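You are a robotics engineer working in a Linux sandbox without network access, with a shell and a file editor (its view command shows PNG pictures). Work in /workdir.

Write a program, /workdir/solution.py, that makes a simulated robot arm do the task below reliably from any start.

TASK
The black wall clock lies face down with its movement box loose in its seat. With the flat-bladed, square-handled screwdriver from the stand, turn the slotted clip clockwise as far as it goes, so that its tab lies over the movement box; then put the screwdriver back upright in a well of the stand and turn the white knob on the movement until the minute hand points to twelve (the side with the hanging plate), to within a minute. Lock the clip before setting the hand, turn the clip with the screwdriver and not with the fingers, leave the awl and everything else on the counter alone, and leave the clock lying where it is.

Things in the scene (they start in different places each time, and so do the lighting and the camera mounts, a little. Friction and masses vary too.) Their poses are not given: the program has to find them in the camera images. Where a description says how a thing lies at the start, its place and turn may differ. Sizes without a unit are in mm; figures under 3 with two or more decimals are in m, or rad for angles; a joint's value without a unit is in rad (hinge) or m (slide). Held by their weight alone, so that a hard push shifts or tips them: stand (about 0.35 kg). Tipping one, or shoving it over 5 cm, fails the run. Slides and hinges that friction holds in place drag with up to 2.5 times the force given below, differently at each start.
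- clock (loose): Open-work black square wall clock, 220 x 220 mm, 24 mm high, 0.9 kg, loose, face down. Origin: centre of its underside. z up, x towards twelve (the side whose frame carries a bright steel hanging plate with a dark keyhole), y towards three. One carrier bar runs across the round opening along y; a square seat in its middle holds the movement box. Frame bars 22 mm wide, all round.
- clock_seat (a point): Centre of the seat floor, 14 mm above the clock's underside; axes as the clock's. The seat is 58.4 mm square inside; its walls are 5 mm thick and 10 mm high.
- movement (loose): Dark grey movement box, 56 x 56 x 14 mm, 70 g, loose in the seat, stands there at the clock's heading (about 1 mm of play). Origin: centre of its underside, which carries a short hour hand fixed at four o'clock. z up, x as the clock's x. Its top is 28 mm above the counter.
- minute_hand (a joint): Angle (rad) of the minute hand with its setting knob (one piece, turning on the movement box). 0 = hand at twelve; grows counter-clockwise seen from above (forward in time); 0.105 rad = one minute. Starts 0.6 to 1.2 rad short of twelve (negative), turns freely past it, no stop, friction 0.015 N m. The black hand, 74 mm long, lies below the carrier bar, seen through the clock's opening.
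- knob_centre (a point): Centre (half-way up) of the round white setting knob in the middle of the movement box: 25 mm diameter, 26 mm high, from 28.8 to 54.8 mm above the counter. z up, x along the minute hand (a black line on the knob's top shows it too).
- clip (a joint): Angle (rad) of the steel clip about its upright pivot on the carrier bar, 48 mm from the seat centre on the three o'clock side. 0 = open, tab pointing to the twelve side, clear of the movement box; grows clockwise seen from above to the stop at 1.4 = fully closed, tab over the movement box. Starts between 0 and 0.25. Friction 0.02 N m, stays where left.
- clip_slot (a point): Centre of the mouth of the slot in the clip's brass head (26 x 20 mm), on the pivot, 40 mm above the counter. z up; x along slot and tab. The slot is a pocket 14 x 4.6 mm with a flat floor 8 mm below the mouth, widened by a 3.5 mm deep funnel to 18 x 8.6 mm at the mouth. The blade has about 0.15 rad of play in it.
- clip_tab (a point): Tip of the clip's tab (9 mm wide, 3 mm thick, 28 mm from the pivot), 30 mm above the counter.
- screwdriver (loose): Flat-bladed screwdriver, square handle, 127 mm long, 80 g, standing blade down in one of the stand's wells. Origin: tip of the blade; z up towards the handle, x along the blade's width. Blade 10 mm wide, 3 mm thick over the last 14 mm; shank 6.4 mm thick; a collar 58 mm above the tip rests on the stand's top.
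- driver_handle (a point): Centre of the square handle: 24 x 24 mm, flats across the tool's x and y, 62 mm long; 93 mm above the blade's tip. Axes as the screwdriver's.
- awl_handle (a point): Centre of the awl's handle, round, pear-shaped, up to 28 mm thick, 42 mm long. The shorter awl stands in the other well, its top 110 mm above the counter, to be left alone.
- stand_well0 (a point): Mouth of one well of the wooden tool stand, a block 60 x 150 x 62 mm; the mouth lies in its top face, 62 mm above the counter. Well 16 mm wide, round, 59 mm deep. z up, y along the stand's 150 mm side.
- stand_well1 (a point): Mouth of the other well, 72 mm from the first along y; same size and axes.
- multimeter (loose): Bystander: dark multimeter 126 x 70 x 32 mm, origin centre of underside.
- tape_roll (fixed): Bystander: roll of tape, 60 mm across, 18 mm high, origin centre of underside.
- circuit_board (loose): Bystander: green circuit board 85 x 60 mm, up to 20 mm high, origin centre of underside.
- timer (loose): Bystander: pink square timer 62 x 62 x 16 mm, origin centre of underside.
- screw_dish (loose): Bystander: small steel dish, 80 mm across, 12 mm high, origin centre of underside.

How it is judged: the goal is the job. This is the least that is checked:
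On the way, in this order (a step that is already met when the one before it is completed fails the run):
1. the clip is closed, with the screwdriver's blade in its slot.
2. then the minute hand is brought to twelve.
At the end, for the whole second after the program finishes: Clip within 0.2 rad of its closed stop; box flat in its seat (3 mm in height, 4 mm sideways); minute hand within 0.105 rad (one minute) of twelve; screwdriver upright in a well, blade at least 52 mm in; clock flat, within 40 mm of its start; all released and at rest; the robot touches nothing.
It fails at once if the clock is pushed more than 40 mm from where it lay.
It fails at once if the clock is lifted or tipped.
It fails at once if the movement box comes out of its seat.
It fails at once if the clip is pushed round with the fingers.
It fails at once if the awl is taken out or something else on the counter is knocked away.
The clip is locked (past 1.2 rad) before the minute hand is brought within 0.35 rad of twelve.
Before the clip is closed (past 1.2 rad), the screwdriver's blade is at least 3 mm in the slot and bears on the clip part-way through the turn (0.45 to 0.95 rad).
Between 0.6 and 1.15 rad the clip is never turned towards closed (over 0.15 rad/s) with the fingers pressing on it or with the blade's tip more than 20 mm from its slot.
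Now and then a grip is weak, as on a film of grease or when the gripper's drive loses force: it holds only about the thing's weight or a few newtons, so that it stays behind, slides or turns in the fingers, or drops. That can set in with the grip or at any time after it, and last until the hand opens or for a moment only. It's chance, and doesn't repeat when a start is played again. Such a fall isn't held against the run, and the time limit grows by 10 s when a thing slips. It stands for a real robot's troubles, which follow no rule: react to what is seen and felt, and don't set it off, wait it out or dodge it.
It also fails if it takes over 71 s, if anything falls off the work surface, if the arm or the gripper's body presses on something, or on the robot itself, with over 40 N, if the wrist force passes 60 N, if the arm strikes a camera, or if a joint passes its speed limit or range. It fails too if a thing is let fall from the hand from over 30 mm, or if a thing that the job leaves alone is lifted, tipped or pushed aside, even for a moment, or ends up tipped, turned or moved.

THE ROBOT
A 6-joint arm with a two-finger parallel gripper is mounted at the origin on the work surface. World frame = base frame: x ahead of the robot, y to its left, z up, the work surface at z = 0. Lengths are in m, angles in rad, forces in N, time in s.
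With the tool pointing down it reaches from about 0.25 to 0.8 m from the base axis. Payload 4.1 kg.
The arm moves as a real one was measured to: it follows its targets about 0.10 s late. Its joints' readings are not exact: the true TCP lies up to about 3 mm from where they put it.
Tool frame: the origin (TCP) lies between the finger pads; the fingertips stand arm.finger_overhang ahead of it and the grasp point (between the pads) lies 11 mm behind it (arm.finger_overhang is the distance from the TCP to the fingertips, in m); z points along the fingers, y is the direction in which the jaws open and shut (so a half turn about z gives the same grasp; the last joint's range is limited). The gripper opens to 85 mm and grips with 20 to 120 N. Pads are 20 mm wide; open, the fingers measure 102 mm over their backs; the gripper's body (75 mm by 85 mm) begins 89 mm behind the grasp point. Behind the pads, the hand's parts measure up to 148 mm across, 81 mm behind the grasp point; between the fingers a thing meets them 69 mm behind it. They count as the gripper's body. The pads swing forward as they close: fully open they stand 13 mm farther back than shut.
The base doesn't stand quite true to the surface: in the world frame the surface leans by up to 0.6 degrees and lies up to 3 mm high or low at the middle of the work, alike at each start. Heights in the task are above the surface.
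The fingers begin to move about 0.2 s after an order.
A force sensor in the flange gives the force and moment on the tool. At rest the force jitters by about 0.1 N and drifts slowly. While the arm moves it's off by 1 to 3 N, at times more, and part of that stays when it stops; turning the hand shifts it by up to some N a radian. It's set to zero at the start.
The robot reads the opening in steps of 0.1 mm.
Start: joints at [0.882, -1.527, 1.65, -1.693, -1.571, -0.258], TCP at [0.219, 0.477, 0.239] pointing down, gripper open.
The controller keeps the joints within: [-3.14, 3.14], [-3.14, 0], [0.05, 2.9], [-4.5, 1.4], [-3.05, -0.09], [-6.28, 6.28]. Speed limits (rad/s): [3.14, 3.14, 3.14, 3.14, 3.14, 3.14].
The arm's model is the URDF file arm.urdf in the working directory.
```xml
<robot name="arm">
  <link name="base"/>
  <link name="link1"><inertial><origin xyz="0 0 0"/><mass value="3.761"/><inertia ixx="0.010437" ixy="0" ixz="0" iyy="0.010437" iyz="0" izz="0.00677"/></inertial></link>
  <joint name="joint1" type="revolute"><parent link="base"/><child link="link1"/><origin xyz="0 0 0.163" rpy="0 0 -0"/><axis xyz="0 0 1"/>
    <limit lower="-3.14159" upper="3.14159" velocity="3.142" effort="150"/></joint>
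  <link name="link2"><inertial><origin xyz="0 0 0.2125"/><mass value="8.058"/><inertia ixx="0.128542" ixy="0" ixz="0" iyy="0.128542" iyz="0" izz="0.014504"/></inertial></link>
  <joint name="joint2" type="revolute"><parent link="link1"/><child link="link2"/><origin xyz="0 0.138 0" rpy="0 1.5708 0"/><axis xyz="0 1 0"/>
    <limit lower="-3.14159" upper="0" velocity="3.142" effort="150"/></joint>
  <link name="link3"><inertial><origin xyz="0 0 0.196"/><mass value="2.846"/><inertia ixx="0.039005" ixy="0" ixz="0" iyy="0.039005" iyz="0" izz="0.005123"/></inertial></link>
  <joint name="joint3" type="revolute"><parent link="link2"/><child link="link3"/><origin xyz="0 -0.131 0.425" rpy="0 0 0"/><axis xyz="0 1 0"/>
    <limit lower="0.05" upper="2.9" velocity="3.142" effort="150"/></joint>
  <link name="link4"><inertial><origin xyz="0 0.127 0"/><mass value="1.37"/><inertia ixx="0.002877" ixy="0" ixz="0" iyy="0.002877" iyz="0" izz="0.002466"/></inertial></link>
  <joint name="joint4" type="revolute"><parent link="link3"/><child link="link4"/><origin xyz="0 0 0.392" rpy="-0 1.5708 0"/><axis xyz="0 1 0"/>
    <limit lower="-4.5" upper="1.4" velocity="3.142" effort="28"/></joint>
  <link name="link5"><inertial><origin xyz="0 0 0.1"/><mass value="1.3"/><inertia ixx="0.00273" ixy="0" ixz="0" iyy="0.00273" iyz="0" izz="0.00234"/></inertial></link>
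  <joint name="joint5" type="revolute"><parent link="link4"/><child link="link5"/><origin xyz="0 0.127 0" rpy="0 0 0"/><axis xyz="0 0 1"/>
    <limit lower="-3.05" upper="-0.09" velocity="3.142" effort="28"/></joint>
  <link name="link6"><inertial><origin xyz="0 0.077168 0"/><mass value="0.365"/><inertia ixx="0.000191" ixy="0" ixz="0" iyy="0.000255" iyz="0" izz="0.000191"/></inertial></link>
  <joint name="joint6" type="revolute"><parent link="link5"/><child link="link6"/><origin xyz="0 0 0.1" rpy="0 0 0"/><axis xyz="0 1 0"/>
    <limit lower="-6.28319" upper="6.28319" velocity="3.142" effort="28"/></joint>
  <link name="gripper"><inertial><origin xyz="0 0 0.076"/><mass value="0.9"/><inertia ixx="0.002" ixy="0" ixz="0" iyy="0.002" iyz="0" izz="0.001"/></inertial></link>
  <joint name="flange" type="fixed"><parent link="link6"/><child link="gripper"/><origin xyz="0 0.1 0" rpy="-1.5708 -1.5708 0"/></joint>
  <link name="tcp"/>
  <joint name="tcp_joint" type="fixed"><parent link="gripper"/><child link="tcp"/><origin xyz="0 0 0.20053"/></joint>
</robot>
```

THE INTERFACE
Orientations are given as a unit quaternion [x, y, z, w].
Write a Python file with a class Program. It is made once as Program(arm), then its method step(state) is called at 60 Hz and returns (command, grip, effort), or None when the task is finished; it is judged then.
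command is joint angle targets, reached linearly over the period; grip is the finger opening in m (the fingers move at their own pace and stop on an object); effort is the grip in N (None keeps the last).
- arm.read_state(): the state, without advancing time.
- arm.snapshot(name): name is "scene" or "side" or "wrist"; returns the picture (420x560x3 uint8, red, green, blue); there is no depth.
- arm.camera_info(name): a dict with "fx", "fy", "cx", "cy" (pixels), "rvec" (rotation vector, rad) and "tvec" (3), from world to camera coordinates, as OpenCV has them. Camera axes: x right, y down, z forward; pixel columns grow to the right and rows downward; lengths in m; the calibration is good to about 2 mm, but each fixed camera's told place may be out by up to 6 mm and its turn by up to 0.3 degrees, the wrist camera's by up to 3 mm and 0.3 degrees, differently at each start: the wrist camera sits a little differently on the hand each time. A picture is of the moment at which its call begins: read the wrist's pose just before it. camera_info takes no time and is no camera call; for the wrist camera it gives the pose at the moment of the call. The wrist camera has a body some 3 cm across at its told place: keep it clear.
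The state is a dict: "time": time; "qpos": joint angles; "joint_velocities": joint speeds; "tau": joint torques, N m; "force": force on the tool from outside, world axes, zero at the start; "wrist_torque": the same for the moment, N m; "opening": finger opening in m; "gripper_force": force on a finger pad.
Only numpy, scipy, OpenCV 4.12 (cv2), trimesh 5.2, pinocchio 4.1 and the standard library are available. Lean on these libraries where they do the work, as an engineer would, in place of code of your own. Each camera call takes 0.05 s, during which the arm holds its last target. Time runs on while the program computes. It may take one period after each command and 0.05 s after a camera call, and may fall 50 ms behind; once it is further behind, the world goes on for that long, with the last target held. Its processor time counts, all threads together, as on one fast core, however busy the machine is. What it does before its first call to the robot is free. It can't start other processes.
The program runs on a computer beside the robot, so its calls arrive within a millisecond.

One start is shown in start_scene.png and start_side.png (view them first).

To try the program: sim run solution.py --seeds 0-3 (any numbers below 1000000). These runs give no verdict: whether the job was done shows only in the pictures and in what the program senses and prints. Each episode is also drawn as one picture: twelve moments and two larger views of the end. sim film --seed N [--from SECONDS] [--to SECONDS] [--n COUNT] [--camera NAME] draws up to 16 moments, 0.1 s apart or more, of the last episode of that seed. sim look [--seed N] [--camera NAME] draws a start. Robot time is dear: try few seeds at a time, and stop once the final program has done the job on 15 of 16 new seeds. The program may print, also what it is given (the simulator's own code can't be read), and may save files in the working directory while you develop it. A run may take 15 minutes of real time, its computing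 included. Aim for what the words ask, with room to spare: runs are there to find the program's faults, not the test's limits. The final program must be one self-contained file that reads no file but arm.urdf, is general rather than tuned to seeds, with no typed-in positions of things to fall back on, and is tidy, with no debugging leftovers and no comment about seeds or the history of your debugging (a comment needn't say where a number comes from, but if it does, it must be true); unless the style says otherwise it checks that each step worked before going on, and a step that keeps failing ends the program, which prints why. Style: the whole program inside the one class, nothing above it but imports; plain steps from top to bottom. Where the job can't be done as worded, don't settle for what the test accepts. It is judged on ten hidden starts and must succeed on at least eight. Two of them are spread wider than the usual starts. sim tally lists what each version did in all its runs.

```bash
cd /workdir; ls -la; sim --help; sim run --help; sim look --help; sim film --help; nproc; python3 -V
```

View /workdir/start_scene.png

View /workdir/start_side.png

```text
total 700
drwxr-xr-x  3 agent agent   4096 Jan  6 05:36 .
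drwxr-xr-x 23 root  root    4096 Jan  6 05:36 ..
-rw-r--r--  1 agent agent   2854 Jan  1  1970 arm.urdf
drwxr-xr-x  2 agent agent   4096 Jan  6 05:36 pics
-rw-r--r--  1 agent agent 372292 Jan  1  1970 start_scene.png
-rw-r--r--  1 agent agent 325368 Jan  1  1970 start_side.png
usage: sim [-h] {run,look,film,tally} ...

positional arguments:
  {run,look,film,tally}

options:
  -h, --help            show this help message and exit
usage: sim run [-h] [--seeds SEEDS] [--film] program

positional arguments:
  program

options:
  -h, --help     show this help message and exit
  --seeds SEEDS
  --film
usage: sim look [-h] [--seed SEED] [--camera CAMERA]

options:
  -h, --help       show this help message and exit
  --seed SEED
  --camera CAMERA
usage: sim film [-h] [--seed SEED] [--from START] [--to STOP] [--n N]
                [--camera CAMERA]

options:
  -h, --help       show this help message and exit
  --seed SEED
  --from START
  --to STOP
  --n N
  --camera CAMERA
4
Python 3.13.15
```

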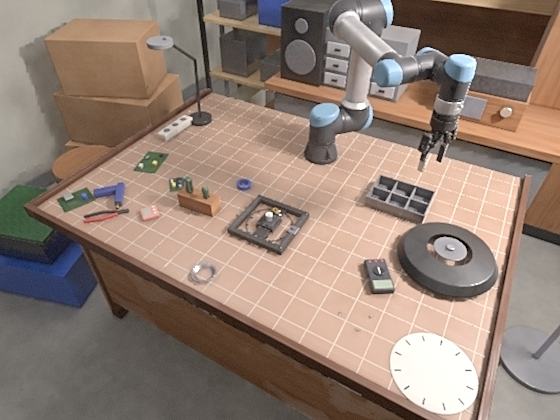

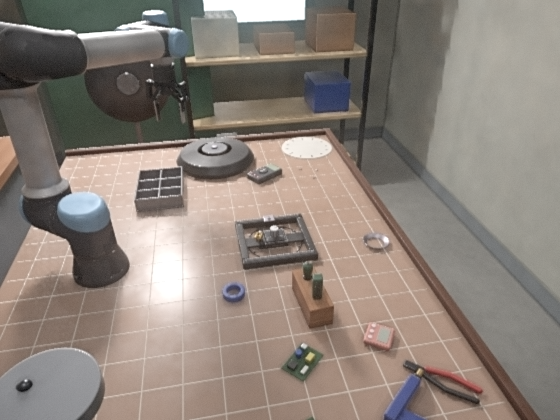

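```bash
cd /workdir; for s in 0 1 2 3 4 5; do sim look --seed $s; done; sim look --seed 0 --camera wrist; sim look --seed 0 --camera side; ls pics; sim tally
```

```text
picture: /workdir/pics/look_1.png
picture: /workdir/pics/look_2.png
picture: /workdir/pics/look_3.png
picture: /workdir/pics/look_4.png
picture: /workdir/pics/look_5.png
picture: /workdir/pics/look_6.png
picture: /workdir/pics/look_7.png
picture: /workdir/pics/look_8.png
look_1.png
look_2.png
look_3.png
look_4.png
look_5.png
look_6.png
look_7.png
look_8.png
no runs yet
```

```bash
cd /workdir; python3 -c "
import cv2,numpy as np
I=[cv2.imread(f'pics/look_{i}.png') for i in range(1,9)]
print([i.shape for i in I])
I.append(I[0]*0)
cv2.imwrite('m.png',np.vstack([np.hstack(I[i*3:i*3+3]) for i in range(3)]))"
```

View /workdir/m.png

```text
[(420, 560, 3), (420, 560, 3), (420, 560, 3), (420, 560, 3), (420, 560, 3), (420, 560, 3), (420, 560, 3), (420, 560, 3)]
```

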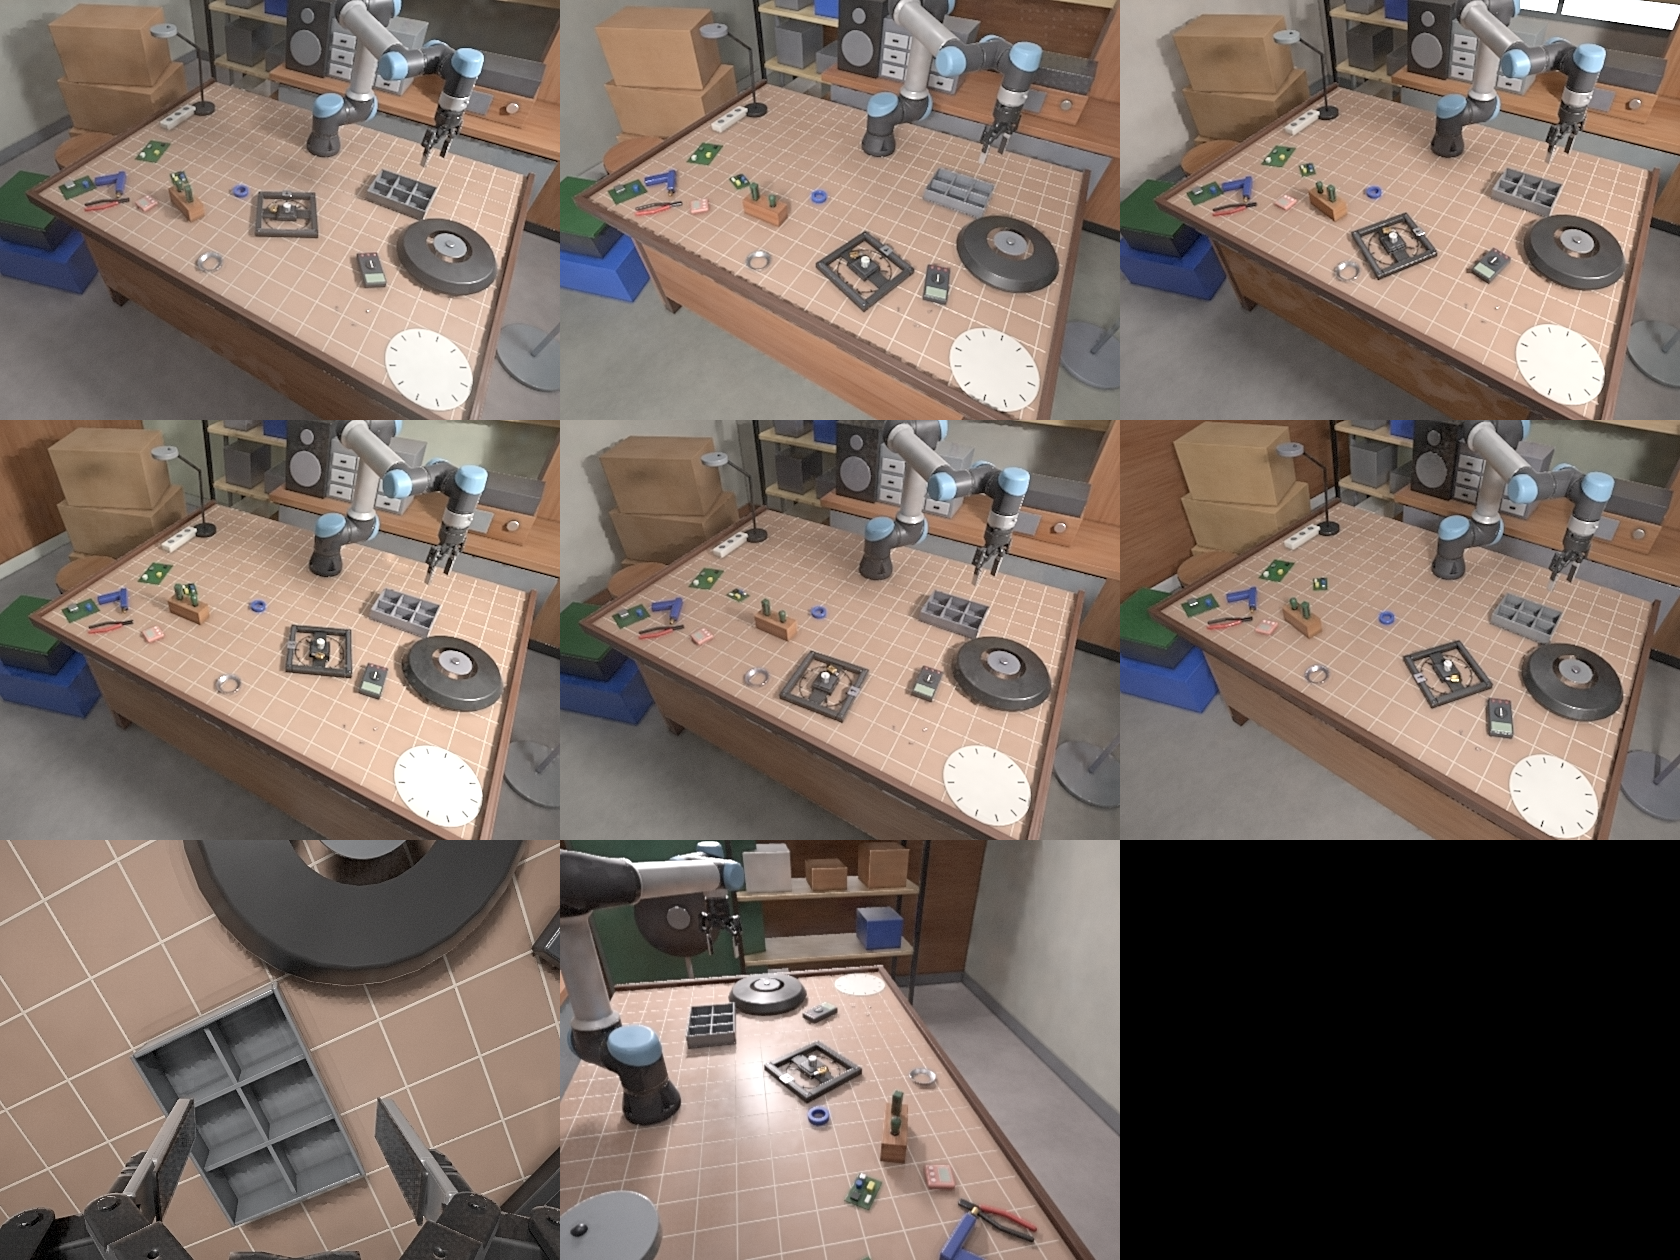

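```bash
cd /workdir; mkdir -p dev data; cat > dev/probe0.py <<'E'
import numpy as np, cv2, pickle, time, os, pinocchio as pin
class Program:
    def __init__(s, arm):
        s.arm=arm
    def step(s, st):
        a=s.arm
        d={n:(a.camera_info(n),a.snapshot(n)) for n in ('scene','side','wrist')}
        d['st']=st
        m=pin.buildModelFromUrdf('arm.urdf');D=m.createData()
        pin.framesForwardKinematics(m,D,np.array(st['qpos']))
        T=D.oMf[m.getFrameId('tcp')].homogeneous
        np.set_printoptions(precision=4,suppress=True)
        print(st,a.finger_overhang,[x for x in dir(a) if x[0]!='_']);print(T)
        for n in ('scene','side','wrist'):
            c=d[n][0];C=np.eye(4);C[:3,:3]=cv2.Rodrigues(np.array(c['rvec']))[0];C[:3,3]=c['tvec'];C=np.linalg.inv(C)
            print(n,c['fx'],c['fy'],c['cx'],c['cy'],C[:3,3])
        print(np.linalg.inv(T)@C)
        f='/workdir/data/p0_%d.pkl'%(time.time_ns()%10**12);print(f)
        pickle.dump(d,open(f,'wb'))
E
sim run dev/probe0.py --seeds 0-7 | cut -c1-900 | head -70; ls data
```

```text
seed 0: ran (1.45 s)
  peaks (forces smoothed over 0.04 s; joint_speed as a share of its limit): {'wrist_N': 0.02, 'joint_speed': 0.0}
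  printed:
    {'time': 0.0, 'qpos': array([ 0.8819, -1.5271,  1.6496, -1.6932, -1.5708, -0.2581]), 'joint_velocities': array([ 0.0004, -0.0004, -0.0011, -0.0006, -0.001 ,  0.0002]), 'tau': array([  0.2412, -24.8762, -22.9429,  -2.5131,   0.0138,   0.0039]), 'force': array([0., 0., 0.]), 'wrist_torque': array([-0.    , -0.0006,  0.0003]), 'gripper_force': 0.0, 'opening': 0.08536} 0.008 ['Unreachable', 'camera_info', 'finger_overhang', 'read_state', 'snapshot']
    [[ 0.4176  0.9086 -0.0001  0.2192]
     [ 0.9086 -0.4176 -0.0001  0.477 ]
     [-0.0001 -0.     -1.      0.2391]
     [ 0.      0.      0.      1.    ]]
    scene 399.86140278564466 399.86140278564466 268.98798604129837 211.90987863617514 [1.3803 0.575  1.0285]
    side 438.43798044818607 438.43798044818607 284.5970148396817 212.78936051482992 [ 0.3138 -1.0243  0.8109]
    wrist 402.62735881273903 402.62735881273903 277.59164171601157 207.553023436644 [0.2504 0.5521 0.4191]
    [[-0.0001 -0.9625 -0.2711  0.0812]
     [ 1.     -0.     -0.0004 -0.003 ]
     [ 0.0003 -0.2711  0.9625 -0.18  ]
     [ 0.      0.      0.      1.    ]]
    /workdir/data/p0_868026058732.pkl
seed 1: ran (1.45 s)
  peaks (forces smoothed over 0.04 s; joint_speed as a share of its limit): {'wrist_N': 0.02, 'joint_speed': 0.0}
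  printed:
    {'time': 0.0, 'qpos': array([ 0.8819, -1.5271,  1.6496, -1.6932, -1.5708, -0.2581]), 'joint_velocities': array([-0.0004,  0.0001, -0.0009, -0.0002,  0.0012,  0.0012]), 'tau': array([  0.2433, -24.8891, -22.938 ,  -2.5117,   0.0247,   0.0092]), 'force': array([0., 0., 0.]), 'wrist_torque': array([0.0067, 0.0045, 0.0025]), 'gripper_force': 0.0, 'opening': 0.08536} 0.008 ['Unreachable', 'camera_info', 'finger_overhang', 'read_state', 'snapshot']
    [[ 0.4176  0.9086 -0.0001  0.2192]
     [ 0.9086 -0.4176 -0.0001  0.477 ]
     [-0.0001 -0.     -1.      0.2391]
     [ 0.      0.      0.      1.    ]]
    scene 399.86140278564466 399.86140278564466 268.98798604129837 211.90987863617514 [1.3834 0.5535 0.9902]
    side 438.43798044818607 438.43798044818607 284.5970148396817 212.78936051482992 [ 0.3133 -1.01    0.8253]
    wrist 402.62735881273903 402.62735881273903 277.59164171601157 207.553023436644 [0.2504 0.5521 0.4191]
    [[-0.0001 -0.9625 -0.2711  0.0812]
     [ 1.     -0.     -0.0004 -0.003 ]
     [ 0.0003 -0.2711  0.9625 -0.18  ]
     [ 0.      0.      0.      1.    ]]
    /workdir/data/p0_868023997240.pkl
seed 2: ran (1.45 s)
  peaks (forces smoothed over 0.04 s; joint_speed as a share of its limit): {'wrist_N': 0.02, 'joint_speed': 0.0}
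  printed:
    {'time': 0.0, 'qpos': array([ 0.8819, -1.5271,  1.6496, -1.6932, -1.5708, -0.2581]), 'joint_velocities': array([-0.0006, -0.0006,  0.0008,  0.0003,  0.0006, -0.0007]), 'tau': array([  0.2412, -24.8977, -22.9433,  -2.5133,   0.0147,  -0.0071]), 'force': array([0., 0., 0.]), 'wrist_torque': array([-0.0001,  0.001 ,  0.0007]), 'gripper_force': 0.0, 'opening': 0.08536} 0.008 ['Unreachable', 'camera_info', 'finger_overhang', 'read_state', 'snapshot']
    [[ 0.4176  0.9086 -0.0001  0.2192]
     [ 0.9086 -0.4176 -0.0001  0.477 ]
     [-0.0001 -0.     -1.      0.2391]
     [ 0.      0.      0.      1.    ]]
    scene 399.86140278564466 399.86140278564466 268.98798604129837 211.90987863617514 [1.3997 0.5811 1.0144]
    side 438.43798044818607 438.43798044818607 284.5970148396817 212.78936051482992 [ 0.3094 -1.006   0.847 ]
    wrist 402.62735881273903 402.62735881273903 277.59164171601157 207.553023436644 [0.2504 0.5521 0.4191]
    [[-0.0001 -0.9625 -0.2711  0.0812]
     [ 1.     -0.     -0.0004 -0.003 ]
     [ 0.0003 -0.2711  0.9625 -0.18  ]
     [ 0.      0.      0.      1.    ]]
    /workdir/data/p0_868028461994.pkl
seed 3: ran (1.45 s)
  peaks (forces smoothed over 0.04 s; joint_speed as a share of its limit): {'wrist_N': 0.02, 'joint_speed': 0.0}
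  printed:
    {'time': 0.0, 'qpos': array([ 0.8819, -1.5271,  1.6496, -1.6932, -1.5708, -0.2581]), 'joint_velocities': array([-0.0007,  0.0005,  0.0002,  0.0005, -0.0003, -0.0004]), 'tau': array([  0.233 , -24.9123, -22.9455,  -2.5023,   0.0193,  -0.0014]), 'force': array([0., 0., 0.]), 'wrist_torque': array([-0.0053,  0.0008,  0.004 ]), 'gripper_force': 0.0, 'opening': 0.08536} 0.008 ['Unreachable', 'camera_info', 'finger_overhang', 'read_state', 'snapshot']
    [[ 0.4176  0.9086 -0.0001  0.2192]
     [ 0.9086 -0.4176 -0.0001  0.477 ]
     [-0.0001 -0.     -1.      0.2391]
     [ 0.      0.      0.      1.    ]]
    scene 399.86140278564466 399.86140278564466 268.98798604129837 211.90987863617514 [1.399  0.5657 1.0157]
    side 438.43798044818607 438.43798044818607 284.5970148396817 212.78936051482992 [ 0.2934 -1.0005  0.8114]
    wrist 402.62735881273903 402.62735881273903 277.59164171601157 207.553023436644 [0.2504 0.5521 0.4191]
    [[-0.0001 -0.9625 -0.2711  0.0812]
     [ 1.     -0.     -0.0003 -0.003 ]
     [ 0.0003 -0.2711  0.9625 -0.18  ]
     [ 0.      0.      0.      1.    ]]
    /workdir/data/p0_868014433314.pkl
seed 4: ran (1.45 s)
  peaks (forces smoothed over 0.04 s; joint_speed as a share of its limit): {'wrist_N': 0.02, 'joint_speed': 0.0}
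  printed:
    {'time': 0.0, 'qpos': array([ 0.8819, -1.5271,  1.6496, -1.6932, -1.5708, -0.2581]), 'joint_velocities': array([-0.0003,  0.0002, -0.0003, -0.0006, -0.0006,  0.0004]), 'tau': array([  0.2395, -24.9054, -22.9455,  -2.5094,   0.0059,  -0.0054]), 'force': array([0., 0., 0.]), 'wrist_torque': array([ 0.0009, -0.0017,  0.0082]), 'gripper_force': 0.0, 'opening': 0.08536} 0.008 ['Unreachable', 'camera_info', 'finger_overhang', 'read_state', 'snapshot']
    [[ 0.4176  0.9086 -0.0001  0.2192]
     [ 0.9086 -0.4176 -0.0001  0.477 ]
p0_868014433314.pkl
p0_868023997240.pkl
p0_868026058732.pkl
p0_868028461994.pkl
p0_870306220423.pkl
p0_870375665672.pkl
p0_871054740408.pkl
p0_871064073775.pkl
```

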